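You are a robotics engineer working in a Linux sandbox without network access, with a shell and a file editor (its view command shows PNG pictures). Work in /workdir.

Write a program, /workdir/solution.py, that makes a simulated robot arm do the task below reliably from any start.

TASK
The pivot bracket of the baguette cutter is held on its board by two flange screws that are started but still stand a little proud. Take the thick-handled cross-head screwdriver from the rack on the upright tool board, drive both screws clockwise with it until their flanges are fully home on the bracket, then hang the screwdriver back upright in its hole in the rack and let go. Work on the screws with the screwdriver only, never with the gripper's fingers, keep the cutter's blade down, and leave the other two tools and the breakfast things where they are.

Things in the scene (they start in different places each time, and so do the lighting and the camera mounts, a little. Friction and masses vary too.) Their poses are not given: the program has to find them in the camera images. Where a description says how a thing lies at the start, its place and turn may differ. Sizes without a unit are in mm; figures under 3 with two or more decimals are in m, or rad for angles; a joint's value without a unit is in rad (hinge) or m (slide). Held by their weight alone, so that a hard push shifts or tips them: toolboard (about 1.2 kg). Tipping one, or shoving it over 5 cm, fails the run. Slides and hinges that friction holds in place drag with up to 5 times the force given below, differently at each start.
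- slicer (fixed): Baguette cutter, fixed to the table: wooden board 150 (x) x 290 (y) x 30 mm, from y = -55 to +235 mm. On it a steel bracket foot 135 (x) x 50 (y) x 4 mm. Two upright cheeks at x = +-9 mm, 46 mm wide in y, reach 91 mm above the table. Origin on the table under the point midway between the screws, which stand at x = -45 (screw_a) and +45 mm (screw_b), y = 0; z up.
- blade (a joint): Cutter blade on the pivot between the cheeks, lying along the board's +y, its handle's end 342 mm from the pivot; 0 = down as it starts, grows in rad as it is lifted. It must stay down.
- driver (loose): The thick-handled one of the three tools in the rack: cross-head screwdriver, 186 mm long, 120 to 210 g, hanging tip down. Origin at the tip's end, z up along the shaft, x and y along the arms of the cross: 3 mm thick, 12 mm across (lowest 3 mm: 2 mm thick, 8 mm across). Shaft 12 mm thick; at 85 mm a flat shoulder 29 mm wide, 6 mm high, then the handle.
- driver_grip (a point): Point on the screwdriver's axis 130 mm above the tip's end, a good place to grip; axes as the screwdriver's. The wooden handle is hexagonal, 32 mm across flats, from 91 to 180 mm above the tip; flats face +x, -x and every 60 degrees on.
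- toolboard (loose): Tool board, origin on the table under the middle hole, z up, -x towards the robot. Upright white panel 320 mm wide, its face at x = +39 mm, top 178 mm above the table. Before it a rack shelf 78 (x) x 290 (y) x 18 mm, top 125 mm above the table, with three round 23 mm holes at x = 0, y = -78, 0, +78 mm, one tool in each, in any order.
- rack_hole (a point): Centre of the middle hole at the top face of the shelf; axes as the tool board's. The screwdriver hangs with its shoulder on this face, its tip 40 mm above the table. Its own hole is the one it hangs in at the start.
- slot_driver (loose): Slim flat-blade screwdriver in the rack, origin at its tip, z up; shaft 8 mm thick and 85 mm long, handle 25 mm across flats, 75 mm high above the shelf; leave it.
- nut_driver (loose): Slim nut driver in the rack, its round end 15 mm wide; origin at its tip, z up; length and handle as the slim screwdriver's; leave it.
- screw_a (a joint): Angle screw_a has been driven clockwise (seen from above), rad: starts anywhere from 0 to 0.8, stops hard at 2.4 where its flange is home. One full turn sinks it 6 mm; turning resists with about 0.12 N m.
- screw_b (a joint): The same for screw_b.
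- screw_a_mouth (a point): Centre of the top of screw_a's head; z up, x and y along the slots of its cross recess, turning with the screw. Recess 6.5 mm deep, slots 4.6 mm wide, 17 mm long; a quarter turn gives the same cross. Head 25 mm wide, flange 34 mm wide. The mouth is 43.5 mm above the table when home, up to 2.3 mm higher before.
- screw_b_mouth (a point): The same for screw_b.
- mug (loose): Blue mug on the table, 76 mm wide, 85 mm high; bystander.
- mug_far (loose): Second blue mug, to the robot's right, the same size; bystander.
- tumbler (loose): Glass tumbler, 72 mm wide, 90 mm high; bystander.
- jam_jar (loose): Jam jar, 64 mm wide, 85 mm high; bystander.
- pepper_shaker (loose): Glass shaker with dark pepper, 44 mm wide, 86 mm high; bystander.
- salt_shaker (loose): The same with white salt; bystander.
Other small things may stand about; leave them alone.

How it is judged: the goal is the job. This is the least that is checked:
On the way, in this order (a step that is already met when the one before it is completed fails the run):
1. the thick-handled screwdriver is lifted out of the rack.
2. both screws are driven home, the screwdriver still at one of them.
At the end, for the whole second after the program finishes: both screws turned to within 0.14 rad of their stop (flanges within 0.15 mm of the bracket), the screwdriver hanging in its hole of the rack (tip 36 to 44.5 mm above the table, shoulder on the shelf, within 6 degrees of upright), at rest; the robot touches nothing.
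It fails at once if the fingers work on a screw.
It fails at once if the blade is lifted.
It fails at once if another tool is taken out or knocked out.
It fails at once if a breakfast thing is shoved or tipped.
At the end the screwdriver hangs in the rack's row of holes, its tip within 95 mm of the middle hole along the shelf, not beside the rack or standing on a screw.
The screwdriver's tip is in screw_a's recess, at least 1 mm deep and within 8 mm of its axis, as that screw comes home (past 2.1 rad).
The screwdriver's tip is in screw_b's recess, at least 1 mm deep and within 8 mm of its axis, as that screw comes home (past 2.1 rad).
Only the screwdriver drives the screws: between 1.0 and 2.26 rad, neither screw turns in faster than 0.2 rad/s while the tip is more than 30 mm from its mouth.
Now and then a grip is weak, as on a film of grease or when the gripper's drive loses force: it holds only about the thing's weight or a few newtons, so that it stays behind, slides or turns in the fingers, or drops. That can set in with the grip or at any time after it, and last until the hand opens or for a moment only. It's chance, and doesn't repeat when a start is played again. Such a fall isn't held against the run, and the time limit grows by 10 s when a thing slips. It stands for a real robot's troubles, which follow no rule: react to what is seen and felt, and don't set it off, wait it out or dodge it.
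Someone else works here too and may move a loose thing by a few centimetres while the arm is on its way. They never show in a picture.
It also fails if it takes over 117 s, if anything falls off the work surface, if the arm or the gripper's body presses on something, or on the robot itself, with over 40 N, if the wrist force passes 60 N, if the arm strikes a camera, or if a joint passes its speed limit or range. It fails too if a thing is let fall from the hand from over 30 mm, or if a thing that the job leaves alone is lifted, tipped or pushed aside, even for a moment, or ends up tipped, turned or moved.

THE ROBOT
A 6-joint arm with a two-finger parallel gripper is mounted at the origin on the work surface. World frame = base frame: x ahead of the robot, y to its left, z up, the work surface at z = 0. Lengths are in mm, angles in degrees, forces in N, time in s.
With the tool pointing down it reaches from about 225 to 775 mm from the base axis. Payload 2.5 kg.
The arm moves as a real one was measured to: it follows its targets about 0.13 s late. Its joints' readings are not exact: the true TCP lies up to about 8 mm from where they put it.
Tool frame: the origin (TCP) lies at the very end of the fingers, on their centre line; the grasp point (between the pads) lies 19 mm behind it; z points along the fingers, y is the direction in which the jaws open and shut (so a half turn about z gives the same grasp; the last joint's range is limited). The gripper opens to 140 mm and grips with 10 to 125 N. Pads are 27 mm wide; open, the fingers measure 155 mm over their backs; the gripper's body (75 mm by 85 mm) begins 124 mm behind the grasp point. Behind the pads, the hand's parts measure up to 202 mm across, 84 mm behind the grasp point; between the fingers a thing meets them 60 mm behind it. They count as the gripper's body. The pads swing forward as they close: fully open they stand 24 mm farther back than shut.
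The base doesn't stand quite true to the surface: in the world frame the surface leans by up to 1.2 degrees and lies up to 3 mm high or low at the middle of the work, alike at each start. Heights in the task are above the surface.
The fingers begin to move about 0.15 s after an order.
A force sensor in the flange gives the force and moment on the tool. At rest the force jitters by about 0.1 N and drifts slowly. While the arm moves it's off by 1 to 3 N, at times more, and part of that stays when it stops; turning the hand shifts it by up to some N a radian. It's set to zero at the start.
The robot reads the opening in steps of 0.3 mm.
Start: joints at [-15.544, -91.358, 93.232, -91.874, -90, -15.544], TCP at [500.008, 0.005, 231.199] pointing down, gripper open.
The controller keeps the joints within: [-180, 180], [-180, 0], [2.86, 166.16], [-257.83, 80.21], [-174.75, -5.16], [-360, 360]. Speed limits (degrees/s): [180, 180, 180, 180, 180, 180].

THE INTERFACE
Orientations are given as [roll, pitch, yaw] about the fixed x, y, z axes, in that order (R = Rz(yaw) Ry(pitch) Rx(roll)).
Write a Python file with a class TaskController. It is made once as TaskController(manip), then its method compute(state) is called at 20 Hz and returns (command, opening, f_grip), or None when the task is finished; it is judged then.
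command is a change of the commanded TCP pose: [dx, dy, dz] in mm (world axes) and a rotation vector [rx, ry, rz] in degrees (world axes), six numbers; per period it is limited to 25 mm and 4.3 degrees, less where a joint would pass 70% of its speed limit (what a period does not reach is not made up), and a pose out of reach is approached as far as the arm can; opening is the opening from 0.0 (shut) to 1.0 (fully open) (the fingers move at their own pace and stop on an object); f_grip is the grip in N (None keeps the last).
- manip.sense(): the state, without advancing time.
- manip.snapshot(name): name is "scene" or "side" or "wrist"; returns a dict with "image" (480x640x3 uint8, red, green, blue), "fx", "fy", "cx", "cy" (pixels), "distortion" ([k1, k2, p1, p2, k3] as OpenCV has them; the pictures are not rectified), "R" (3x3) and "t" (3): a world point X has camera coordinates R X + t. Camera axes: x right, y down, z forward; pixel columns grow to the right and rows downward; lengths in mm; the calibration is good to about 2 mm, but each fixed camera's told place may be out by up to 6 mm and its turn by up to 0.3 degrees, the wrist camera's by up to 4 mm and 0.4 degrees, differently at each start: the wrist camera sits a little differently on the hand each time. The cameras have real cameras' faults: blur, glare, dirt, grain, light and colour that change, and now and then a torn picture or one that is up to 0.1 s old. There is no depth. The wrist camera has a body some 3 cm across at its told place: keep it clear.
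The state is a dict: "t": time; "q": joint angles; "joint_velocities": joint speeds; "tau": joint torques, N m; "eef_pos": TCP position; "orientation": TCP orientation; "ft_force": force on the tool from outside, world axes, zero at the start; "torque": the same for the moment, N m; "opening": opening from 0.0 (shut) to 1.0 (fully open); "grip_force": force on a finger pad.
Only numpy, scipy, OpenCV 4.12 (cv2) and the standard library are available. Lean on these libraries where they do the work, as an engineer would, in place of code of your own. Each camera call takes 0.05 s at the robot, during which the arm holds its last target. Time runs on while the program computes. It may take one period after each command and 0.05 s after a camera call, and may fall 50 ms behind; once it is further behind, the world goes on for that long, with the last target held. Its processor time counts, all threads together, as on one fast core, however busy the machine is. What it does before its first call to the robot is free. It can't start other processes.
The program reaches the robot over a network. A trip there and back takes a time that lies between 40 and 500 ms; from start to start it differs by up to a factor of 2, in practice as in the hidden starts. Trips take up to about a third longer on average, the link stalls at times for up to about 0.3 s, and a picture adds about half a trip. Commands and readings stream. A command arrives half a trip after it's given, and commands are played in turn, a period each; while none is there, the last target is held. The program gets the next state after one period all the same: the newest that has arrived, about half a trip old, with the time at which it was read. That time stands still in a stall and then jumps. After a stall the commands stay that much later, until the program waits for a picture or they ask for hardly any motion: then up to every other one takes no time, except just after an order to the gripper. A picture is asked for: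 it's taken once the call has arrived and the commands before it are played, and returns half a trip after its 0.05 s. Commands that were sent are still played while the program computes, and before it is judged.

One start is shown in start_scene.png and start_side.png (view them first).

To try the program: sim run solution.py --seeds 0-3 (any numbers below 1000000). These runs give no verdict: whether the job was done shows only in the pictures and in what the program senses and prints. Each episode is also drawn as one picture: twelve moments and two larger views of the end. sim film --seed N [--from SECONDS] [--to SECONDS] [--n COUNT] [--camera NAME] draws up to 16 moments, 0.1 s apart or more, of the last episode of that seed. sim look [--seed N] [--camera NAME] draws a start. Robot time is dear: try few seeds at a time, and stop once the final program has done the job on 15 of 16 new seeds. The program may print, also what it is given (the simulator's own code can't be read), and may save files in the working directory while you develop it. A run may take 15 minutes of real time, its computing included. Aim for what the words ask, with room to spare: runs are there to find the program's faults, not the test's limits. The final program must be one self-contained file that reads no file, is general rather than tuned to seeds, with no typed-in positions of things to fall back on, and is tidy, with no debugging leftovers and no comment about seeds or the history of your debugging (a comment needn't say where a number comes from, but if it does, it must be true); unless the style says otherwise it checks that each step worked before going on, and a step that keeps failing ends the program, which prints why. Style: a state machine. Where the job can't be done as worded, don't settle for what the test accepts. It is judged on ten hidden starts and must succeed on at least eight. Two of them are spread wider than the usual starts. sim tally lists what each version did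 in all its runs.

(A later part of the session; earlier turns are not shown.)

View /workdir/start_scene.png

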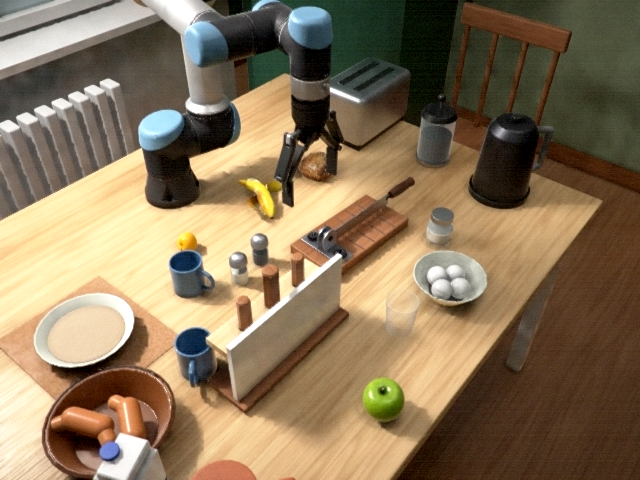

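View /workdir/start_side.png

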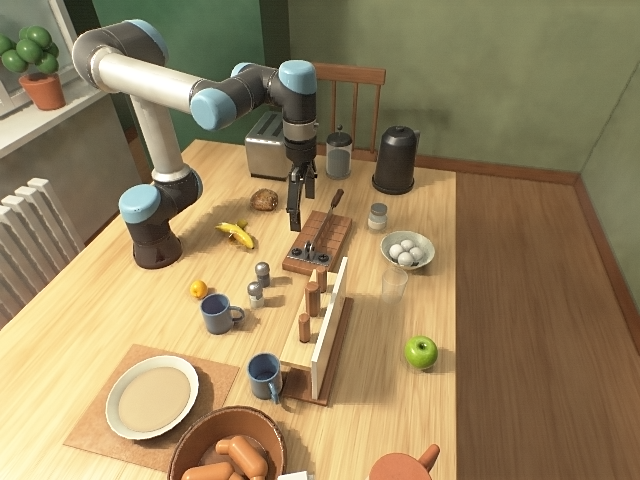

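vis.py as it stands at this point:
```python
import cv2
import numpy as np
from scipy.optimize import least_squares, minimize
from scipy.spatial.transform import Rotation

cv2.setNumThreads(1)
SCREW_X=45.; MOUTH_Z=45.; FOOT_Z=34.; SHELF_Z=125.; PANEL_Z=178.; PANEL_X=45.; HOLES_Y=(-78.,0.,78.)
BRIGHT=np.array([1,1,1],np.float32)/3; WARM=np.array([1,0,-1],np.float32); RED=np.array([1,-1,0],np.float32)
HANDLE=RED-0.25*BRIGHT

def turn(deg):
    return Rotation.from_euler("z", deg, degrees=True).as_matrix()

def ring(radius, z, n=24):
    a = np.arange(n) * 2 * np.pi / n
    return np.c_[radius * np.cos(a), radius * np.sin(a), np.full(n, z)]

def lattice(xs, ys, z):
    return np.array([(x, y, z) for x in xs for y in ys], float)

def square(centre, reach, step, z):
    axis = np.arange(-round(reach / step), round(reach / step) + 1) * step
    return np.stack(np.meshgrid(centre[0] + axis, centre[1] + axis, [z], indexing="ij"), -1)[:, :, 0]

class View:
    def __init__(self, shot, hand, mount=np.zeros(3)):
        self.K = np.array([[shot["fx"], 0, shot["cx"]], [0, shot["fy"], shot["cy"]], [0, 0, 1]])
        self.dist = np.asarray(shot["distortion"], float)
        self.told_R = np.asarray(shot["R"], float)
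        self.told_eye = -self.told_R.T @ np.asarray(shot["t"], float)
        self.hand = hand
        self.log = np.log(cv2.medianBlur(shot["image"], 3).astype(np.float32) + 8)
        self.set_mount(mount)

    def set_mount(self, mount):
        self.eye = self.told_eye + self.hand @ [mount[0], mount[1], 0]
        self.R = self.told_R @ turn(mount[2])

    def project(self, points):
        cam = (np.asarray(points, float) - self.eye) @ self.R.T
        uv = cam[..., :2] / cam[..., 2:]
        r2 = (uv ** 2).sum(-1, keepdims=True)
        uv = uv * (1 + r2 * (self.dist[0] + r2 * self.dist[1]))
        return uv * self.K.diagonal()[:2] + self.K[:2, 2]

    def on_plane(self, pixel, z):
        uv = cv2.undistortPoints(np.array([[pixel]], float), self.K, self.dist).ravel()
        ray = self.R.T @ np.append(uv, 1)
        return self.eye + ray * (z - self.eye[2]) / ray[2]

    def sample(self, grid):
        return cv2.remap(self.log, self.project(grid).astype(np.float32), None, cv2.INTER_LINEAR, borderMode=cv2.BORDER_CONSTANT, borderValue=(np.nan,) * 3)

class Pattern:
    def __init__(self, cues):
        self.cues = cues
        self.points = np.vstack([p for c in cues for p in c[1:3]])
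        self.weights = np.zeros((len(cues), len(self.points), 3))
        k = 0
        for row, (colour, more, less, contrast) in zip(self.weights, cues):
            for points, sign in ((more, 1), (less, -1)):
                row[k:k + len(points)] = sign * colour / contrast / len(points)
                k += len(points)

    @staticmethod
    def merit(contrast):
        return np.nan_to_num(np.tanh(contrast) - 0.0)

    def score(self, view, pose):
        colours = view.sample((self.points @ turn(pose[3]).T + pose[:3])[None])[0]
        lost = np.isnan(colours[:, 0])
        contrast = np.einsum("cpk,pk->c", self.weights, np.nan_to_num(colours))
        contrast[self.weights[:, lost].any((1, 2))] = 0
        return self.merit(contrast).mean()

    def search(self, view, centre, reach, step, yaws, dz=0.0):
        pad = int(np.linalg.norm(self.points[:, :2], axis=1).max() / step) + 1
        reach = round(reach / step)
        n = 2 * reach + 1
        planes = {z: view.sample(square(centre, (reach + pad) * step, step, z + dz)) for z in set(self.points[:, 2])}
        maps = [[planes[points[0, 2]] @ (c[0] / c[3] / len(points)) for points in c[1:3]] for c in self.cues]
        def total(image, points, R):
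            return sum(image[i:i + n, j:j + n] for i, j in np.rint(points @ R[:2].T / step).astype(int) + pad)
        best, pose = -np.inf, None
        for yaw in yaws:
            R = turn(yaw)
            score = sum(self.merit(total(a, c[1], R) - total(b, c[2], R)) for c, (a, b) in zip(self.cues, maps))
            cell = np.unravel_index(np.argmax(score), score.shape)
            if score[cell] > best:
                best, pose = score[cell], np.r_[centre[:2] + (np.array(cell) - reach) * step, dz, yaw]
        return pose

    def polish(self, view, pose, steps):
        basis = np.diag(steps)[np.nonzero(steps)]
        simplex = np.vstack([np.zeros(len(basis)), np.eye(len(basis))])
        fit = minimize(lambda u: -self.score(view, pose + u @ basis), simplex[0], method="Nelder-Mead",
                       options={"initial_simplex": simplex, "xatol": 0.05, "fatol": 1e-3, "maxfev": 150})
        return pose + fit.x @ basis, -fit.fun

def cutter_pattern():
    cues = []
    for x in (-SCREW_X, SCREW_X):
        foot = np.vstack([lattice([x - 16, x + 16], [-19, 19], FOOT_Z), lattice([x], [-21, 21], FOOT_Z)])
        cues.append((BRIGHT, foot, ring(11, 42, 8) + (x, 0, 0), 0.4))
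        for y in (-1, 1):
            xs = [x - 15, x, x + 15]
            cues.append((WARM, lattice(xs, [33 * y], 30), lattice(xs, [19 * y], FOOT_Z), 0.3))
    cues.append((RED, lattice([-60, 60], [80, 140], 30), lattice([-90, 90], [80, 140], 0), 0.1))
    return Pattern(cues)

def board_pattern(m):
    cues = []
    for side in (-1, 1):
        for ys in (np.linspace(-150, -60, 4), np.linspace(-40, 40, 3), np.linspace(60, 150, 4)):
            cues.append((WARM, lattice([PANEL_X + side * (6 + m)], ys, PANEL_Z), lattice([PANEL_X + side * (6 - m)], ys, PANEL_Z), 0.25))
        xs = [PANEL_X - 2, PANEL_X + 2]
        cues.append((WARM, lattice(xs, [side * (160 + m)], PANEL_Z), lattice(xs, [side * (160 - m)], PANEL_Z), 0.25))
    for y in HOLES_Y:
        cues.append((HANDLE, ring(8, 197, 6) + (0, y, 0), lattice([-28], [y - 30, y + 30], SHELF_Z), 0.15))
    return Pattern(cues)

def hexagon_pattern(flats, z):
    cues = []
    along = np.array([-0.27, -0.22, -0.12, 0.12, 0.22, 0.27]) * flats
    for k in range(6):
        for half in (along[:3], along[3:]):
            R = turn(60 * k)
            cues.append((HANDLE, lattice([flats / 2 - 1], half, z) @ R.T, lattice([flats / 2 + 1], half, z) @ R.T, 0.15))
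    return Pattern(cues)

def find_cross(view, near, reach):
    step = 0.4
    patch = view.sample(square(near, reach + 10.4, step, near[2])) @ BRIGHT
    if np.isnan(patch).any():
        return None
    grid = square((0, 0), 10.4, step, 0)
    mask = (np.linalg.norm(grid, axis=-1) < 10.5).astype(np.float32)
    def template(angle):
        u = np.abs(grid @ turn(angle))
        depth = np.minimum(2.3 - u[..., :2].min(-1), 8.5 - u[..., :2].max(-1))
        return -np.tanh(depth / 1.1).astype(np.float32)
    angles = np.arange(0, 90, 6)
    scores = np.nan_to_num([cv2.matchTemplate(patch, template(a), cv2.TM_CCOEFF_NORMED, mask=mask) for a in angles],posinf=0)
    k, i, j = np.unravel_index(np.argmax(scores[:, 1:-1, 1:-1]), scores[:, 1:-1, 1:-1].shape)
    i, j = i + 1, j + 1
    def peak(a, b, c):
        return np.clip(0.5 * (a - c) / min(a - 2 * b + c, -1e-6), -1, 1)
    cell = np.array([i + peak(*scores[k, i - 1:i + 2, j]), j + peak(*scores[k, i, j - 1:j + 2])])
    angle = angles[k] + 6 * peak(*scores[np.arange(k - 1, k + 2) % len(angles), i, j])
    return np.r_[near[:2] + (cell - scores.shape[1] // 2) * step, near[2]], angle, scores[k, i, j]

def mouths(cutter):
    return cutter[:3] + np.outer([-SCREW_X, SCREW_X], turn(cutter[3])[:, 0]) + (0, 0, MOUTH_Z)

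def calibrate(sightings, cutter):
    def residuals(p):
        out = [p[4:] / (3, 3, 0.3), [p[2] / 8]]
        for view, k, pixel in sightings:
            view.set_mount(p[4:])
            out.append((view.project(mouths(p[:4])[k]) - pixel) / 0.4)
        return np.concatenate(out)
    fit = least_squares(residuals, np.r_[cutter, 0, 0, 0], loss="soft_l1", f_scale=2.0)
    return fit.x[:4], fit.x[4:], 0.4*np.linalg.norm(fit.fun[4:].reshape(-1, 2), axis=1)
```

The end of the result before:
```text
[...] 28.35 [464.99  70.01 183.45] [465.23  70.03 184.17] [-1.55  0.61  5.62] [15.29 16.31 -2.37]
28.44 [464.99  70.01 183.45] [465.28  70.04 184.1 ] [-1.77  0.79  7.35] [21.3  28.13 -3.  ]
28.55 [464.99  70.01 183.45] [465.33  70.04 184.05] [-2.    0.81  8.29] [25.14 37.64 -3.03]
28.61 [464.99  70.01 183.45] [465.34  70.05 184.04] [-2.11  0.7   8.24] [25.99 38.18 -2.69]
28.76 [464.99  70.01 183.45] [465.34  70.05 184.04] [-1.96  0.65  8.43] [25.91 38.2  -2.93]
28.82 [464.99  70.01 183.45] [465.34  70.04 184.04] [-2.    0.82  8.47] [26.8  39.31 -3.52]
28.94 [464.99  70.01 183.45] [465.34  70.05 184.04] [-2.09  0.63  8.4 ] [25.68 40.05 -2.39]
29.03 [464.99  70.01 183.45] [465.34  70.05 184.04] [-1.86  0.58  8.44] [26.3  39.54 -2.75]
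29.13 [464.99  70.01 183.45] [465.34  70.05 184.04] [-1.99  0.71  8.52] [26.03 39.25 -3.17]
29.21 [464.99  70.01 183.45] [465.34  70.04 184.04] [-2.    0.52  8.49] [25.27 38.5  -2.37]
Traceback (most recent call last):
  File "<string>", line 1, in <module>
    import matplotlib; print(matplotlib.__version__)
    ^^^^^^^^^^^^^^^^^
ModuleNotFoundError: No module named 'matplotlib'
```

```bash
cd /workdir; cat > t6.py <<'E'
from vis import *
import pickle,glob,time
np.set_printoptions(precision=2,suppress=True,linewidth=160)
rows=[]
for f in sorted(glob.glob('d/p4*')):
  r,c,b,h,log=pickle.load(open(f,'rb')); ims=[]
  for d in r:
    if d['tag'] in('lift','tip'):
      Rh=turn(d['st']['orientation'][2]); v=View(d,Rh,d['mount'])
      g=-square((0,0),15,.1,131)@Rh.T+d['st']['eef_pos']
      s=v.sample(g); im=(np.exp(s)-8).clip(0,255).astype(np.uint8)
      w=s@WARM; w=cv2.cvtColor(((w+.2)*230).clip(0,255).astype(np.uint8),cv2.COLOR_GRAY2BGR)
      for q in (im,w): cv2.circle(q,(150,150),60,(0,255,0),1)
      if len(ims) in (0,2): ims+=[im,w]
      elif len(ims)==4 and d['st']['eef_pos'][2]<205: ims+=[im,w]
  rows.append(np.hstack(ims))
  for l in log[40:150:8]: print(round(l[1]['t'],1),round(l[1]['orientation'][2]),l[1]['ft_force'],l[1]['torque']*100, l[1]['eef_pos']-l[2])
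cv2.imwrite('m.png',np.vstack(rows)[...,::-1])
E
python3 t6.py
```

View /workdir/m.png

```text
2.3 -22 [-0.14 -0.29  2.27] [-3.68 -0.17 -1.2 ] [  4.55 -25.59  86.16]
2.7 -51 [-2.17 -0.26  0.41] [ 3.25  1.09 -3.91] [ 1.82 -9.94 33.41]
3.5 -60 [-3.18 -0.04  0.47] [-0.34  1.27 -5.36] [ 0. -0.  0.]
3.9 -56 [-3.27 -0.04 -0.04] [-0.28  0.92 -6.71] [ 0. -0. -0.]
4.3 -31 [-1.16 -0.68  0.43] [ 0.58 -0.51 -2.84] [-0. -0. -0.]
4.7 -4 [ 0.11 -0.13  0.01] [ 0.47 -0.64  1.3 ] [ 0. -0. -0.]
5.5 0 [0.19 0.2  0.45] [ 0.37 -1.84 -0.22] [ 0. -0. -0.]
5.9 8 [0.69 0.47 0.29] [ 0.74 -0.08 -0.03] [ 0. -0. -0.]
6.2 35 [1.08 2.55 0.34] [ 1.43 -0.95  2.36] [ 0. -0. -0.]
6.7 59 [1.26 2.98 0.4 ] [ 2.4  -0.58  4.12] [ 0. -0. -0.]
7.5 60 [1.71 3.12 0.07] [ 2.38 -2.13  2.31] [ -0.3    0.95 -42.96]
7.9 39 [0.76 2.32 0.01] [ 0.19 -0.43  2.67] [  0.29   0.67 -30.4 ]
8.3 30 [ 1.15  1.74 -0.46] [1.88 1.44 2.33] [-0.55  4.56 -2.13]
8.7 28 [ 0.37  3.   -0.85] [15.74  2.12  2.78] [ -9.53  74.79 -33.41]
2.4 -15 [-0.21 -0.83  1.03] [ 0.88 -6.92 -2.65] [ 33.76  18.06 113.48]
2.7 -38 [1.56 0.56 0.71] [ 0.51 -9.54 -6.83] [24.56 13.03 82.15]
3.7 -60 [ 1.98 -0.71  0.16] [ -4.56 -12.82  -7.36] [ 0. -0.  0.]
4.1 -60 [ 2.43 -0.62  0.15] [ -3.76 -13.87  -8.99] [ 0. -0.  0.]
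4.5 -42 [ 1.39 -0.07  0.43] [ -1.29 -11.14  -7.72] [-0. -0. -0.]
4.9 -10 [0.14 0.52 0.38] [ 2.04 -3.21 -1.06] [-0. -0.  0.]
5.8 0 [ 0.62 -0.39  0.33] [-0.23 -3.08 -0.67] [ 0. -0. -0.]
6.3 3 [-0.19 -0.08 -0.06] [ 0.11  0.32 -0.76] [-0. -0. -0.]
6.7 29 [-0.65 -0.11  1.3 ] [-4.41  4.34  2.71] [-0. -0.  0.]
7.1 56 [-1.06 -1.68  0.29] [-10.14   4.42   7.53] [-0.01  0.   -0.  ]
8.1 60 [-1.13 -1.65  0.07] [-11.24   8.33   6.8 ] [  2.64  -1.43 -43.2 ]
8.6 52 [ 0.32  0.14 -2.06] [-9.4   1.81  5.99] [  4.32  -2.38 -73.56]
8.9 31 [-0.69 -0.74  1.12] [-5.05  4.67  3.09] [-1.65  4.49 -5.2 ]
9.3 30 [-0.76 -0.28 -0.28] [0.59 4.98 2.28] [-40.46  87.55 -56.3 ]
2.3 -22 [ 0.97 -0.11  0.76] [-2.54 -1.58  2.51] [ 24.24 -10.74  88.49]
2.7 -51 [ 2.24 -1.58 -1.67] [-4.34 -0.01  6.91] [ 9.2  -4.04 33.48]
3.5 -60 [ 1.9  -2.62  0.49] [-7.   -4.92  8.23] [-0.  0. -0.]
3.9 -56 [ 2.23 -1.76 -0.27] [-5.24 -3.93  5.25] [-0.  0. -0.]
4.3 -31 [ 0.98 -0.75  0.51] [-2.04 -2.62  5.12] [ 0.  0. -0.]
4.7 -4 [-0.34 -0.16  0.66] [-1.91  0.31  1.1 ] [ 0.    0.01 -0.  ]
5.5 0 [-0.49  0.11  0.31] [-0.27  2.33 -1.85] [0. 0. 0.]
5.9 9 [-0.78  0.32  0.71] [-1.13  3.18 -2.62] [ 0.  0. -0.]
6.3 35 [-2.    0.21  1.52] [ 0.18  6.37 -7.67] [ 0.  0. -0.]
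6.7 59 [-2.93 -0.27  0.42] [ -1.96   7.65 -10.06] [ 0.  0. -0.]
7.5 60 [-2.85 -0.5  -0.42] [-2.18  7.56 -9.02] [  0.65  -0.23 -42.95]
7.9 41 [-1.7  -0.21 -0.38] [-0.06  7.6  -6.67] [  1.07  -0.24 -34.71]
8.3 30 [-1.73  0.2  -0.42] [ 2.44  4.5  -4.97] [-1.45  4.67 -2.63]
8.7 28 [-2.07  1.48  0.26] [13.98 10.03 -7.11] [-23.01  70.67 -35.57]
```

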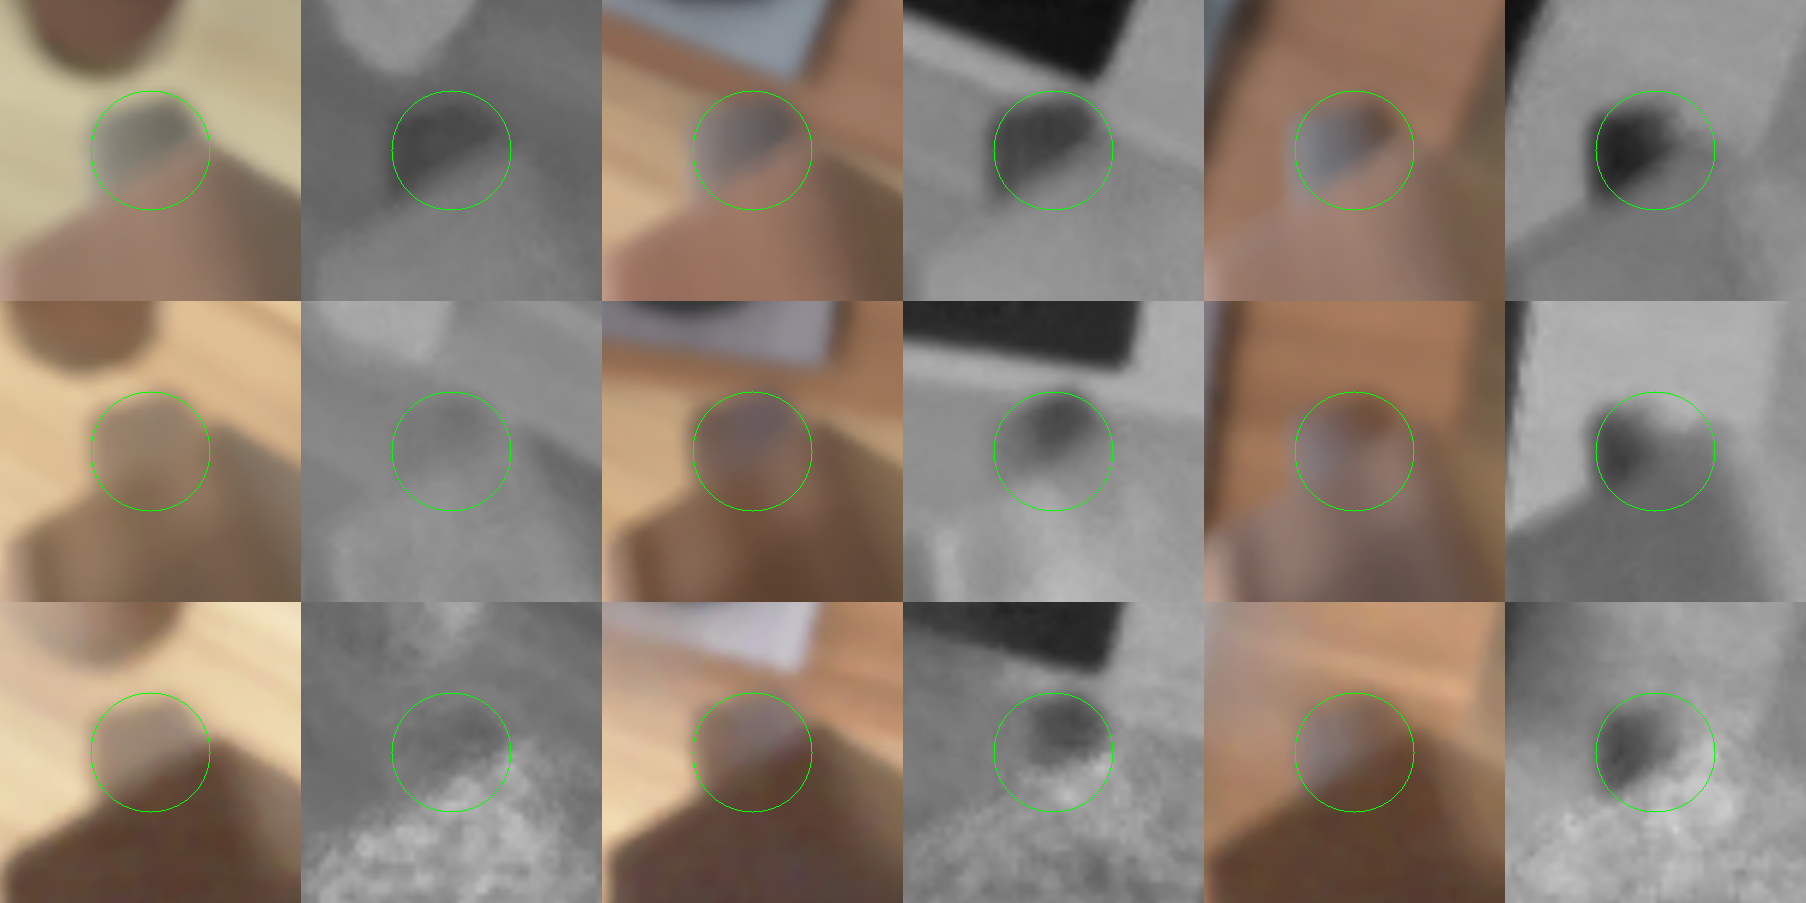

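```bash
cd /workdir; cat > solution.py <<'E'
"""Drive the baguette cutter's two flange screws home with the thick screwdriver, then hang it up.

The hand always points down, so its pose is a position and a yaw. Everything is found with the
wrist camera, whose mount is calibrated on the screws. Units are mm, degrees, N and N m.
An object's pose is (x, y, dz, yaw), dz being the height of the table under it.
"""
import cv2
import numpy as np
from scipy.optimize import least_squares, minimize
from scipy.spatial.transform import Rotation

cv2.setNumThreads(1)

PERIOD = 0.05
UP = np.array([0.0, 0.0, 1.0])

# Cutter
SCREW_X = 45.0
MOUTH_Z = 45.0
FOOT_Z = 34.0
RECESS_DEPTH = 6.5
PITCH = 6.0
TURN_LEFT = (91.7, 137.5)       # least and most that a screw can be from its stop

# Tool board and screwdriver (the screwdriver's heights are above its tip)
SHELF_Z = 125.0
PANEL_X, PANEL_Z = 45.0, 178.0
HOLES_Y = (-78.0, 0.0, 78.0)
HANG_Z = 40.0
FLATS = 32.0
HANDLE_BOTTOM, HANDLE_TOP = 91.0, 180.0

# Handling
STROKE = 140.0
READY_OPENING = 56.0
GRIP_FORCE = 100.0
GRIP_HEIGHT = 130.0             # of the TCP above the tip
CARRY_Z = 350.0                 # of the TCP; the tip then clears everything on the tool board
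STOP_TORQUE = 1.2

# Weights on the logarithms of red, green and blue
BRIGHT = np.float32([1, 1, 1]) / 3
WARM = np.float32([1, 0, -1])
RED = np.float32([1, -1, 0])
BROWN = RED - 0.25 * BRIGHT


# ---------------------------------------------------------------- geometry

def turn(yaw):
    return Rotation.from_euler("z", yaw, degrees=True).as_matrix()


def wrap(angle, period):
    return (angle + period / 2) % period - period / 2


def place(pose, points):
    """Points given in an object's frame, in the frame that its pose is given in."""
    return np.asarray(points, float) @ turn(pose[3]).T + pose[:3]


def ring(radius, z, n):
    angles = np.arange(n) * 2 * np.pi / n
    return np.c_[radius * np.cos(angles), radius * np.sin(angles), np.full(n, z)]


def lattice(xs, ys, z):
    return np.array([(x, y, z) for x in xs for y in ys], float)


def square(centre, reach, step, z):
    axis = np.arange(-round(reach / step), round(reach / step) + 1) * step
    return np.stack(np.meshgrid(centre[0] + axis, centre[1] + axis, [z], indexing="ij"), -1)[:, :, 0]


def mouths(cutter):
    return place(cutter, lattice([-SCREW_X, SCREW_X], [0], MOUTH_Z))


def reachable(point):
    """The point, lowered if the arm cannot hold the hand that high there with a bent elbow."""
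    out = np.sqrt(max(point[0] ** 2 + point[1] ** 2 - 133.0 ** 2, 0)) - 100.0
    ceiling = np.sqrt(max(808.0 ** 2 - out ** 2, 0)) - 181.0
    return np.r_[point[:2], min(point[2], ceiling)]


# ---------------------------------------------------------------- vision

class View:
    """A wrist picture with its camera pose; mount is the camera's (x, y, roll) error on the hand."""

    def __init__(self, shot, hand, mount):
        self.K = np.array([[shot["fx"], 0, shot["cx"]], [0, shot["fy"], shot["cy"]], [0, 0, 1]])
        self.distortion = np.asarray(shot["distortion"], float)
        self.told_R = np.asarray(shot["R"], float)
        self.told_eye = -self.told_R.T @ np.asarray(shot["t"], float)
        self.hand = hand
        self.colours = np.log(cv2.medianBlur(shot["image"], 3).astype(np.float32) + 8)
        self.set_mount(mount)

    def set_mount(self, mount):
        self.eye = self.told_eye + turn(self.hand[3]) @ [mount[0], mount[1], 0]
        self.R = self.told_R @ turn(mount[2])

    def project(self, points):
        camera = (np.asarray(points, float) - self.eye) @ self.R.T
        uv = camera[..., :2] / camera[..., 2:]
        r2 = (uv ** 2).sum(-1, keepdims=True)
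        uv = uv * (1 + r2 * (self.distortion[0] + r2 * self.distortion[1]))
        return uv * self.K.diagonal()[:2] + self.K[:2, 2]

    def centre(self, z):
        """Where the optical axis meets the height z."""
        return self.eye + self.R[2] * (z - self.eye[2]) / self.R[2, 2]

    def sample(self, grid):
        """Colours at a grid of points; NaN outside the picture."""
        return cv2.remap(self.colours, self.project(grid).astype(np.float32), None, cv2.INTER_LINEAR,
                         borderMode=cv2.BORDER_CONSTANT, borderValue=(np.nan,) * 3)


class Pattern:
    """An object's look as cues (colour, more, less, contrast): the level set of points `more`
    shows more of the colour than the level set `less`, by about `contrast`. Scores run up to 1."""

    def __init__(self, cues):
        self.cues = cues
        self.points = np.vstack([points for cue in cues for points in cue[1:3]])
        self.weights = np.zeros((len(cues), len(self.points), 3))
        k = 0
        for row, (colour, more, less, contrast) in zip(self.weights, cues):
            for points, sign in ((more, 1), (less, -1)):
                row[k:k + len(points)] = sign * colour / contrast / len(points)
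                k += len(points)

    def score(self, view, pose):
        colours = view.sample(place(pose, self.points)[None])[0]
        contrasts = np.einsum("cpk,pk->c", self.weights, np.nan_to_num(colours))
        contrasts[self.weights[:, np.isnan(colours[:, 0])].any((1, 2))] = 0
        return np.tanh(contrasts).mean()

    def search(self, view, near, reach, step, yaws):
        """Best pose on a grid around near = (x, y, dz)."""
        pad = int(np.linalg.norm(self.points[:, :2], axis=1).max() / step) + 1
        half = round(reach / step)
        n = 2 * half + 1
        planes = {z: view.sample(square(near, (half + pad) * step, step, z + near[2]))
                  for z in set(self.points[:, 2])}
        maps = [[planes[points[0, 2]] @ (cue[0] / cue[3] / len(points)) for points in cue[1:3]]
                for cue in self.cues]

        def total(image, points, R):
            cells = np.rint(points @ R[:2].T / step).astype(int) + pad
            return sum(image[i:i + n, j:j + n] for i, j in cells)

        best, pose = -np.inf, None
        for yaw in yaws:
            R = turn(yaw)
            scores = sum(np.nan_to_num(np.tanh(total(more, cue[1], R) - total(less, cue[2], R)))
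                         for cue, (more, less) in zip(self.cues, maps))
            cell = np.unravel_index(np.argmax(scores), scores.shape)
            if scores[cell] > best:
                best = scores[cell]
                pose = np.r_[near[:2] + (np.array(cell) - half) * step, near[2], yaw]
        return pose

    def polish(self, view, pose, steps):
        """Best pose nearby and its score; a coordinate whose step is 0 is kept."""
        basis = np.diag(steps)[np.nonzero(steps)]
        simplex = np.vstack([np.zeros(len(basis)), np.eye(len(basis))])
        fit = minimize(lambda u: -self.score(view, pose + u @ basis), simplex[0], method="Nelder-Mead",
                       options={"initial_simplex": simplex, "xatol": 0.05, "fatol": 1e-3, "maxfev": 150})
        return pose + fit.x @ basis, -fit.fun


def cutter_pattern():
    """Two dark screws on a grey foot on a brown board."""
    cues = [(RED, lattice([-60, 60], [80, 140], 30), lattice([-90, 90], [80, 140], 0), 0.1)]
    for x in (-SCREW_X, SCREW_X):
        foot = np.vstack([lattice([x - 16, x + 16], [-19, 19], FOOT_Z), lattice([x], [-21, 21], FOOT_Z)])
        cues.append((BRIGHT, foot, ring(11, 42, 8) + (x, 0, 0), 0.4))
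        xs = [x - 15, x, x + 15]
        cues += [(WARM, lattice(xs, [33 * side], 30), lattice(xs, [19 * side], FOOT_Z), 0.3) for side in (-1, 1)]
    return Pattern(cues)


def board_pattern(margin, empty=None):
    """The panel's white top edge, sampled `margin` from its outline, and three brown spots on the
    shelf: the handles, or the board's foot seen through the hole at y = empty."""
    cues = []
    for side in (-1, 1):
        for ys in (np.linspace(-150, -60, 4), np.linspace(-40, 40, 3), np.linspace(60, 150, 4)):
            cues.append((WARM, lattice([PANEL_X + side * (6 + margin)], ys, PANEL_Z),
                         lattice([PANEL_X + side * (6 - margin)], ys, PANEL_Z), 0.25))
        xs = [PANEL_X - 2, PANEL_X + 2]
        cues.append((WARM, lattice(xs, [side * (160 + margin)], PANEL_Z),
                     lattice(xs, [side * (160 - margin)], PANEL_Z), 0.25))
    for y in HOLES_Y:
        spot = ring(6, SHELF_Z, 6) if y == empty else ring(8, 197, 6)
        cues.append((BROWN, spot + (0, y, 0), lattice([-28], [y - 30, y + 30], SHELF_Z), 0.15))
    return Pattern(cues)


def handle_pattern():
    """The hexagonal outline of the thick handle's top as it hangs in the rack."""
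    z = HANG_Z + HANDLE_TOP
    return Pattern([(BROWN, lattice([FLATS / 2 - 1], side * np.array([4, 7, 8.5]), z) @ turn(60 * k).T,
                     lattice([FLATS / 2 + 1], side * np.array([4, 7, 8.5]), z) @ turn(60 * k).T, 0.15)
                    for k in range(6) for side in (-1, 1)])


def hole_pattern():
    inner, outer = ring(10, SHELF_Z, 24), ring(13, SHELF_Z, 24)
    return Pattern([(BROWN, inner[k:k + 3], outer[k:k + 3], 0.15) for k in range(0, 24, 3)])


def find_cross(view, near, reach):
    """The cross recess near a point: its centre, its yaw and the correlation with a drawn cross."""
    step, radius, angles = 0.4, 10.4, np.arange(0, 90, 6)
    patch = view.sample(square(near, reach + radius, step, near[2])) @ BRIGHT
    if np.isnan(patch).any():
        return near, 0.0, 0.0
    grid = square((0, 0), radius, step, 0)
    mask = np.float32(np.linalg.norm(grid, axis=-1) <= radius)

    def drawn(angle):
        u = np.abs(grid @ turn(angle))[..., :2]
        return np.float32(-np.tanh(np.minimum(2.3 - u.min(-1), 8.5 - u.max(-1)) / 1.1))

    def peak(a, b, c):
        return np.clip(0.5 * (a - c) / min(a - 2 * b + c, -1e-6), -1, 1)

    scores = np.nan_to_num([cv2.matchTemplate(patch, drawn(angle), cv2.TM_CCOEFF_NORMED, mask=mask)
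                            for angle in angles], posinf=0, neginf=0)
    inner = scores[:, 1:-1, 1:-1]
    k, i, j = np.add(np.unravel_index(np.argmax(inner), inner.shape), (0, 1, 1))
    cell = np.array([i + peak(*scores[k, i - 1:i + 2, j]), j + peak(*scores[k, i, j - 1:j + 2])])
    yaw = angles[k] + 6 * peak(*scores[np.arange(k - 1, k + 2) % len(angles), i, j])
    return np.r_[near[:2] + (cell - scores.shape[1] // 2) * step, near[2]], yaw, scores[k, i, j]


def calibrate(sightings, cutter):
    """Cutter pose, camera mount and pixel errors that fit the sightings (view, screw, pixel)."""
    noise = 0.4

    def residuals(p):
        rows = [p[4:] / (3, 3, 0.3), [p[2] / 8]]
        for view, screw, pixel in sightings:
            view.set_mount(p[4:])
            rows.append((view.project(mouths(p[:4])[screw]) - pixel) / noise)
        return np.concatenate(rows)

    fit = least_squares(residuals, np.r_[cutter, 0, 0, 0], loss="soft_l1", f_scale=2.0)
    return fit.x[:4], fit.x[4:], noise * np.linalg.norm(fit.fun[4:].reshape(-1, 2), axis=1)


# ---------------------------------------------------------------- motion

class Arm:
    """Keeps the commanded pose. Methods that take time are generators yielding one command a period."""

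    def __init__(self, manip):
        self.manip = manip
        self.state = manip.sense()
        self.pos = np.array(self.state["eef_pos"], float)
        self.yaw = float(self.state["orientation"][2])
        self.opening = STROKE
        self.mount = np.zeros(3)
        self.zero = np.zeros(6)

    @property
    def actual_pos(self):
        return np.asarray(self.state["eef_pos"], float)

    @property
    def actual_yaw(self):
        return self.yaw + wrap(self.state["orientation"][2] - self.yaw, 360)

    @property
    def width(self):
        return self.state["opening"] * STROKE

    @property
    def load(self):
        """Force and moment since the last tare."""
        return np.r_[self.state["ft_force"], self.state["torque"]] - self.zero

    def step(self, pos, yaw):
        command = np.r_[pos - self.pos, 0, 0, yaw - self.yaw]
        self.pos, self.yaw = np.array(pos, float), yaw
        yield command, self.opening / STROKE, GRIP_FORCE

    def wait(self, seconds):
        for _ in range(round(seconds / PERIOD)):
            yield from self.step(self.pos, self.yaw)

    def move(self, pos, yaw=None, speed=300.0, limit=None):
        """Straight move; False if it was broken off because the force passed the limit."""
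        start, start_yaw = self.pos, self.yaw
        shift, swing = pos - start, 0.0 if yaw is None else yaw - start_yaw
        distance = np.linalg.norm(shift)
        seconds = max(1.5 * distance / speed, np.sqrt(6 * distance / 1200), 1.5 * abs(swing) / 82, 0.2)
        for u in np.linspace(0, 1, int(np.ceil(seconds / PERIOD)) + 1)[1:]:
            if limit and np.linalg.norm(self.load[:3]) > limit:
                yield from self.back_off()
                return False
            u = u * u * (3 - 2 * u)
            yield from self.step(start + u * shift, start_yaw + u * swing)
        return True

    def back_off(self):
        """Take back the part of the commanded motion that the hand has not made."""
        gap = self.actual_pos - self.pos
        yield from self.step(self.pos + gap * min(1, 20 / max(np.linalg.norm(gap), 1e-6)), self.yaw)

    def settle(self, tolerance=0.7):
        for _ in range(30):
            if np.linalg.norm(self.actual_pos - self.pos) < tolerance and abs(self.actual_yaw - self.yaw) < 0.3:
                return
            yield from self.wait(PERIOD)

    def tare(self):
        yield from self.settle(0.3)
        readings = []
        for _ in range(4):
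            yield from self.wait(PERIOD)
            readings.append(self.load + self.zero)
        self.zero = np.mean(readings, axis=0)

    def feel_down(self, floor, force=3.0, lead=1.6):
        """Lower the hand until it meets a force, never commanding more than `lead` below the last
        reading, so that late readings cannot make it press hard. False if it reached the floor."""
        for _ in range(240):
            if self.load[2] > force:
                return True
            if self.actual_pos[2] < floor + 0.3:
                break
            z = max(self.pos[2] - lead / 5, min(self.pos[2], self.actual_pos[2] - lead), floor)
            yield from self.step(np.r_[self.pos[:2], z], self.yaw)
        return False

    def set_opening(self, opening):
        """Order the fingers and wait until they stand still."""
        self.opening = opening
        ordered, widths = self.state["t"], []
        for _ in range(60):
            yield from self.wait(PERIOD)
            widths.append(self.width)
            there = abs(self.width - opening) < 2 or (opening == 0 and self.state["grip_force"] > 0.8 * GRIP_FORCE)
            if there or (self.state["t"] > ordered + 1.5 and np.ptp(widths[-5:]) < 0.5):
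                return

    def look(self):
        yield from self.settle()
        return View(self.manip.snapshot("wrist"), np.r_[self.pos, self.yaw], self.mount)


# ---------------------------------------------------------------- the job

class Screw:
    def __init__(self, name, mouth, yaw):
        self.name, self.mouth, self.yaw = name, mouth, yaw
        self.turned = 0.0
        self.home = False


class TaskController:
    """A state machine: each state is a generator that yields commands and returns the next state."""

    def __init__(self, manip):
        self.cutter_look = cutter_pattern()
        self.board_look, self.board_outline = board_pattern(4), board_pattern(1.5)
        self.handle_look, self.hole_look = handle_pattern(), hole_pattern()
        self.arm = Arm(manip)
        self.failures = {}
        self.machine = self.run(self.find_cutter)

    def compute(self, state):
        self.arm.state = state
        return next(self.machine, None)

    def run(self, state):
        while state is not None:
            self.note(state.__name__)
            state = yield from state()

    def note(self, *words):
        print(f"{self.arm.state['t']:6.1f} s", *words)

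    def retry(self, why, state, tries=3):
        """The state to go on with after a failed check, or the end if it keeps failing."""
        self.failures[why] = self.failures.get(why, 0) + 1
        if self.failures[why] > tries:
            self.note("giving up:", why)
            return None
        self.note("trying again:", why)
        return state

    def survey(self, pattern, stations, step, yaws):
        arm = self.arm
        for station in stations:
            yield from arm.move(reachable(np.r_[station, 420.0]), 0.0, 400)
            view = yield from arm.look()
            pose = pattern.search(view, np.r_[view.centre(100)[:2], 0], 270, step, yaws)
            pose, score = pattern.polish(view, pose, [2, 2, 0, 2])
            self.note("survey", pose, score)
            if score > 0.68:
                return view, pose
        return None, None

    def find_cutter(self):
        stations = [(570, 50), (600, 180), (450, 150), (450, -50), (620, -50)]
        _, self.cutter = yield from self.survey(self.cutter_look, stations, 3, np.arange(-60, 61, 6))
        if self.cutter is None:
            return self.retry("the cutter is not to be seen", self.find_cutter, 1)
        return self.measure_screws

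    def measure_screws(self):
        arm, sightings, yaws = self.arm, [], ([], [])
        for count, yaw in enumerate((-50, 0, 50, 90, 25, -25), 1):
            yield from arm.move(np.r_[self.cutter[:2], 210], yaw)
            view = yield from arm.look()
            for k, mouth in enumerate(mouths(self.cutter)):
                centre, cross_yaw, score = find_cross(view, mouth, 10)
                if score > 0.65:
                    sightings.append((view, k, view.project(centre)))
                    yaws[k].append(cross_yaw)
            if count >= 3 and min(map(len, yaws)) >= 2:
                cutter, mount, errors = calibrate(sightings, self.cutter)
                self.note("calibrated", cutter, mount, errors, yaws)
                if np.sort(errors)[-2] < 0.8:
                    self.cutter, arm.mount = cutter, mount
                    self.screws = [Screw(name, mouth, seen[0] + np.median(wrap(np.array(seen) - seen[0], 90)))
                                   for name, mouth, seen in zip(("screw_a", "screw_b"), mouths(cutter), yaws)]
                    yield from arm.move(np.r_[cutter[:2], 270], yaw - 15)
                    return self.find_board
        return self.retry("the screws' recesses are not to be made out", self.find_cutter, 1)

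    def find_board(self):
        stations = [(600, -200), (660, -150), (600, -330), (480, -300), (480, -150), (600, -50)]
        self.arm.opening = STROKE
        view, board = yield from self.survey(self.board_look, stations, 4, np.arange(-50, 51, 2.5))
        if board is None:
            return self.retry("the tool board is not to be seen", self.find_board, 1)
        self.board, _ = self.board_outline.polish(view, board, [1, 1, 3, 0.5])

        def thickness(y):
            pose = self.handle_look.search(view, place(self.board, (0, y, 0)), 6, 1, range(0, 60, 10))
            return self.handle_look.score(view, pose)

        self.candidates = sorted(HOLES_Y, key=thickness, reverse=True)
        return self.inspect_handle

    def inspect_handle(self):
        arm = self.arm
        self.hole_y = self.candidates.pop(0)
        hole = place(self.board, (0, self.hole_y, 0))
        yield from arm.move(place(self.board, (-70, self.hole_y - 18, 260)), self.board[3])
        view = yield from arm.look()
        pose = self.handle_look.search(view, hole, 14, 0.7, range(0, 60, 6))
        self.handle, score = self.handle_look.polish(view, pose, [0.5, 0.5, 4, 3])
        self.note("handle", self.board, self.handle, score)
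        if score > 0.58:
            return self.grasp
        return self.retry("the thick handle is not where it was expected", self.find_board)

    def grasp(self):
        arm = self.arm
        yaw = self.board[3] + wrap(self.handle[3] + 30 - self.board[3], 60)
        self.grip_yaw = yaw - self.board[3]
        self.cross_yaw = self.board[3] + wrap(self.handle[3] - self.board[3], 60) - yaw
        arm.opening = READY_OPENING
        yield from arm.move(np.r_[self.handle[:2], 245], yaw)
        view = yield from arm.look()
        yield from arm.tare()
        table = (self.board[2] + self.handle[2]) / 2 + 1
        yield from arm.move(np.r_[self.handle[:2], table + HANG_Z + GRIP_HEIGHT], speed=100, limit=10)
        yield from arm.tare()
        yield from arm.set_opening(0)
        self.tip = np.array([0, 0, -GRIP_HEIGHT])
        self.note("width", arm.width)
        return self.lift

    def lift(self):
        arm = self.arm
        yield from arm.move(reachable(np.r_[arm.pos[:2], CARRY_Z + 20]), speed=200)
        view = yield from arm.look()
        self.note("lifted", arm.width, arm.load)
        if arm.pos[2] < CARRY_Z:
            yield from arm.move(reachable(place(self.board, (-70, self.hole_y, CARRY_Z))))
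        return self.approach_screw

    def tcp_for(self, tip, yaw):
        return tip - turn(yaw) @ self.tip

    def approach_screw(self):
        arm = self.arm
        self.screw = screw = next(s for s in self.screws if not s.home)
        yaw = 40 + wrap(screw.yaw - self.cross_yaw - 40, 90)
        spot = screw.mouth + turn(screw.yaw + 45) @ (8.5, 0, 0)
        yield from arm.move(np.r_[spot[:2], arm.pos[2]], yaw)
        yield from arm.move(self.tcp_for(spot + 25 * UP, yaw))
        view = yield from arm.look()
        yield from arm.move(self.tcp_for(spot + 6 * UP, yaw))
        yield from arm.tare()
        if not (yield from arm.feel_down(arm.pos[2] - 14)):
            return None
        self.top = arm.actual_pos[2] + 0.2
        self.note("top", self.top - screw.mouth[2], arm.load)
        yield from arm.move(np.r_[arm.pos[:2], self.top + 1.5])
        yield from arm.move(np.r_[self.tcp_for(screw.mouth, yaw)[:2], self.top + 1])
        return self.engage

    def engage(self):
        arm = self.arm
        yield from arm.tare()
        yield from arm.feel_down(self.top - RECESS_DEPTH - 2, 6)
        yield from arm.wait(0.6)
        self.note("depth", self.top - arm.actual_pos[2], arm.load)
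        if self.top - arm.actual_pos[2] < 5:
            yield from arm.feel_down(self.top - RECESS_DEPTH - 2, 12)
            yield from arm.wait(0.6)
            self.note("depth", self.top - arm.actual_pos[2], arm.load)
            if self.top - arm.actual_pos[2] < 5:
                return None
        yield from arm.move(np.r_[arm.pos[:2], self.top - RECESS_DEPTH + 0.7])
        return self.drive

    def drive(self):
        arm, screw = self.arm, self.screw
        start, z = arm.yaw, arm.pos[2]
        while arm.load[5] < STOP_TORQUE and start - arm.actual_yaw < 170:
            speed = 40 if start - arm.yaw < 85 else 15
            yaw = max(arm.yaw - speed * PERIOD, min(arm.yaw, arm.actual_yaw - speed * 0.5))
            yield from arm.step(np.r_[self.tcp_for(screw.mouth, yaw)[:2], z - (start - yaw) * PITCH / 360], yaw)
        self.note("stop", start - arm.actual_yaw, arm.load)
        yaw = arm.actual_yaw + 4
        while arm.yaw < yaw:
            yield from arm.step(arm.pos, min(yaw, arm.yaw + 4))
        yield from arm.settle()
        self.note("eased", start - arm.actual_yaw, arm.load)
        screw.home = True
        yield from arm.move(arm.pos + 15 * UP, speed=60)
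        yield from arm.move(arm.pos + 55 * UP, arm.yaw + 30)
        view = yield from arm.look()
        self.note("cross", screw.yaw, find_cross(view, screw.mouth, 3))
        return self.find_hole if all(s.home for s in self.screws) else self.approach_screw

    def find_hole(self):
        arm = self.arm
        yield from arm.move(np.r_[arm.pos[:2], CARRY_Z], arm.yaw + 40)
        yield from arm.move(reachable(place(self.board, (-70, self.hole_y / 2, CARRY_Z))), self.board[3])
        view = yield from arm.look()
        pattern = board_pattern(4, self.hole_y)
        board = pattern.search(view, self.board[:3], 64, 4, self.board[3] + np.arange(-20, 21, 2.5))
        board, score = board_pattern(1.5, self.hole_y).polish(view, board, [2, 2, 0, 1])
        hole = self.hole_look.search(view, place(board, (0, self.hole_y, 0)), 8, 1, [0])
        hole, hole_score = self.hole_look.polish(view, hole, [0.5, 0.5, 0, 0])
        self.note("hole", board, score, hole, hole_score)
        self.board, self.hole = board, hole[:3] + SHELF_Z * UP
        return self.hang

    def hang(self):
        arm = self.arm
        yaw = self.board[3] + self.grip_yaw
        yield from arm.move(reachable(np.r_[self.tcp_for(self.hole, yaw)[:2], arm.pos[2]]), yaw)
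        yield from arm.move(self.tcp_for(self.hole + 7 * UP, yaw))
        yield from arm.tare()
        if (yield from arm.feel_down(arm.pos[2] - 15, lead=2.5)):
            return None
        yield from arm.move(self.tcp_for(self.hole - 78 * UP, yaw), speed=100, limit=10)
        yield from arm.tare()
        touched = yield from arm.feel_down(arm.pos[2] - 15, lead=2)
        self.note("hung", touched, arm.actual_pos - self.hole, arm.load)
        yield from arm.back_off()
        yield from arm.set_opening(READY_OPENING)
        yield from arm.move(np.r_[arm.pos[:2], 260])
        view = yield from arm.look()
        return None
E
cat > devtail.py <<'E'


import pickle, os
np.set_printoptions(precision=2, suppress=True, linewidth=200, legacy='1.25')
_TC = TaskController
class _M:
    def __init__(s, m): s.m = m; s.rec = []; s.c = None
    def sense(s): return s.m.sense()
    def snapshot(s, n):
        d = s.m.snapshot(n); a = s.c.arm
        s.rec.append(dict(d, tag=s.c.tag, hand=np.r_[a.pos, a.yaw], mount=a.mount.copy(), time=a.state['t'], cam=n)); return d
class TaskController(_TC):
    def __init__(s, m):
        s.mm = _M(m); s.mm.c = s; s.log = []; s.tag = ''; s.notes=[]
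        super().__init__(s.mm)
    def note(s, *w):
        if len(w) == 1 and hasattr(s, w[0]): s.tag = w[0]
        s.notes.append((s.arm.state['t'],w))
        super().note(*w)
    def compute(s, st):
        try: r = super().compute(st)
        except Exception:
            import traceback; print(traceback.format_exc()); r = None
        s.log.append((s.tag, st, s.arm.pos.copy(), s.arm.yaw, s.arm.zero.copy()))
        if r is None or (st['t'] > 115 and len(s.log) % 40 == 0):
            if not hasattr(s,'f'): s.f = 'd/r_%08d.pkl' % np.random.default_rng(int(s.mm.rec[0]['image'].sum())).integers(1e8); print(s.f)
            keep = {k: v for k, v in s.__dict__.items() if isinstance(v, (np.ndarray, float, np.floating))}
            pickle.dump((s.mm.rec, s.log, keep, s.notes), open(s.f, 'wb'))
        return r
E
cat > go.sh <<'E'
cat solution.py devtail.py > dev.py; sim run dev.py --seeds $1 | tee -a runs.log
E
bash go.sh 1,5
```

```text
seed 1: ran (72.75 s, 0.05 s of it while the program computed)
  peaks (forces smoothed over 0.04 s; joint_speed as a share of its limit): {'wrist_N': 16.31, 'joint_speed': 0.59}
  printed:
       0.0 s find_cutter
       1.4 s survey [560.42 115.08   0.     7.27] 0.8985193390237493
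       1.4 s measure_screws
       6.5 s calibrated [560.12 113.18   4.13   4.08] [ 1.75 -2.32 -0.03] [0.12 0.17 0.28 0.17 0.17 0.09] ([78.8315155506134, 78.05900939553976, 77.43696999549866], [57.028247594833374, 57.18392300605774, 57.104820728302])
       7.5 s find_board
       9.2 s survey [ 646.36 -245.82    0.      4.47] 0.9385899103487829
       9.2 s inspect_handle
      10.9 s handle [ 646.73 -244.79    2.14    4.27] [ 649.53 -243.58   -2.03   56.37] 0.8900193227835699
      10.9 s grasp
      15.1 s width 29.868999999999993
      15.1 s lift
      17.0 s lifted 29.868999999999993 [ 0.19 -0.22 -1.46  0.01  0.01 -0.  ]
      17.0 s approach_screw
      23.0 s top 131.67342025699367 [-0.64  0.53  4.08  0.09  0.21  0.02]
      23.4 s engage
      26.7 s depth 7.110535546844716 [-2.49 -0.17 17.27  0.01  1.28  0.  ]
      26.8 s drive
      35.2 s stop 170.0713341750116 [-6.3   3.25  7.68  0.17  0.16 -0.31]
      35.9 s eased 166.15435737678285 [-6.65  3.66  8.78  0.28  0.31 -0.29]
      37.3 s cross 78.05900939553976 (array([515.13, 109.18,  49.13]), 76.55419063568115, 0.87837476)
      37.3 s approach_screw
      43.0 s top 132.36382030003438 [-0.68  0.24  3.1  -0.    0.17 -0.  ]
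      43.5 s engage
      46.6 s depth 7.11594532796741 [-2.22 -0.4  14.32 -0.01  0.93 -0.01]
      46.8 s drive
      55.3 s stop 170.70278064054548 [-3.48  6.47  3.3   0.46 -0.33  0.86]
      56.9 s eased 166.74252045761452 [-2.69  0.01  0.02 -2.45 -0.95 -0.19]
      58.3 s cross 57.104820728302 (array([604.91, 116.4 ,  49.13]), 22.881461024284363, 0.8598059)
      58.3 s find_hole
      61.7 s hole [ 646.91 -244.54    2.14    4.41] 0.8180834350845232 [ 646.81 -243.8     2.14    0.  ] 0.8936142233354774
      61.7 s hang
      69.3 s hung True [-0.    0.02 44.23] [-0.92  0.17  5.17  0.27  0.32  0.01]
    d/r_83347017.pkl
seed 5: ran (82.73 s, 0.05 s of it while the program computed)
  peaks (forces smoothed over 0.04 s; joint_speed as a share of its limit): {'wrist_N': 19.28, 'joint_speed': 0.45}
  printed:
       0.0 s find_cutter
       1.6 s survey [505.52  15.61   0.    18.08] 0.9232379088195725
       1.6 s measure_screws
       7.6 s calibrated [499.44  17.81   0.27  17.21] [-3.07  1.64  0.03] [0.05 0.04 0.09 0.1  0.09 0.11] ([19.304972767829895, 20.227324724197388, 19.615723371505737], [34.25832986831665, 34.8157799243927, 33.784573793411255])
       8.8 s find_board
      10.5 s survey [ 599.07 -234.75    0.     -4.38] 0.9087045560340304
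      10.5 s inspect_handle
      12.4 s handle [ 598.38 -233.64   -0.7    -4.45] [ 605.13 -157.43   -5.03   53.28] 0.8050057081596348
      12.4 s grasp
      17.2 s width 30.119999999999994
      17.2 s lift
      19.2 s lifted 30.119999999999994 [-0.41  0.52 -1.66  0.04  0.02  0.  ]
      19.2 s approach_screw
      25.8 s top 130.63160481255613 [-0.76  0.52  3.65  0.18  0.29 -0.01]
      26.3 s engage
      30.3 s depth 7.176456237900567 [-3.88 -0.43 20.71  0.13  1.83  0.04]
      30.5 s drive
      39.7 s stop 171.0273086921576 [ 2.97 -1.46  5.72 -0.02 -0.04 -0.33]
      40.4 s eased 167.2684750412496 [ 2.88 -1.51  7.92  0.04  0.19 -0.3 ]
      41.9 s cross 19.615723371505737 (array([456.54,   3.38,  45.27]), 19.334645986557007, 0.83262724)
      41.9 s approach_screw
      49.5 s top 130.6297844786427 [-1.22 -0.53  3.79  0.09  0.43  0.02]
      50.0 s engage
      53.8 s depth 7.172730015331666 [-4.77  0.41 19.45  0.5   2.16  0.02]
      54.0 s drive
      63.4 s stop 170.1422770662031 [ 1.56  0.63 10.69  0.7   0.66 -0.14]
      65.0 s eased 166.1379986877112 [ 1.81  0.17 10.4   0.41  0.49 -0.15]
      66.5 s cross 34.25832986831665 (array([542.19,  31.26,  45.27]), 54.45462512969971, 0.7603696)
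      66.5 s find_hole
      69.5 s hole [ 598.95 -226.26   -0.7    -4.44] 0.6269465894784574 [ 604.02 -156.68   -0.7     0.  ] 0.8134549321984701
      69.5 s hang
      79.0 s hung True [-0.03  0.03 44.15] [-1.33  0.35  4.72  0.27  0.42  0.02]
    d/r_35810850.pkl
seed 1 drawn, picture: /workdir/pics/film_21_1.png
seed 5 drawn, picture: /workdir/pics/film_21_5.png
2 run
```

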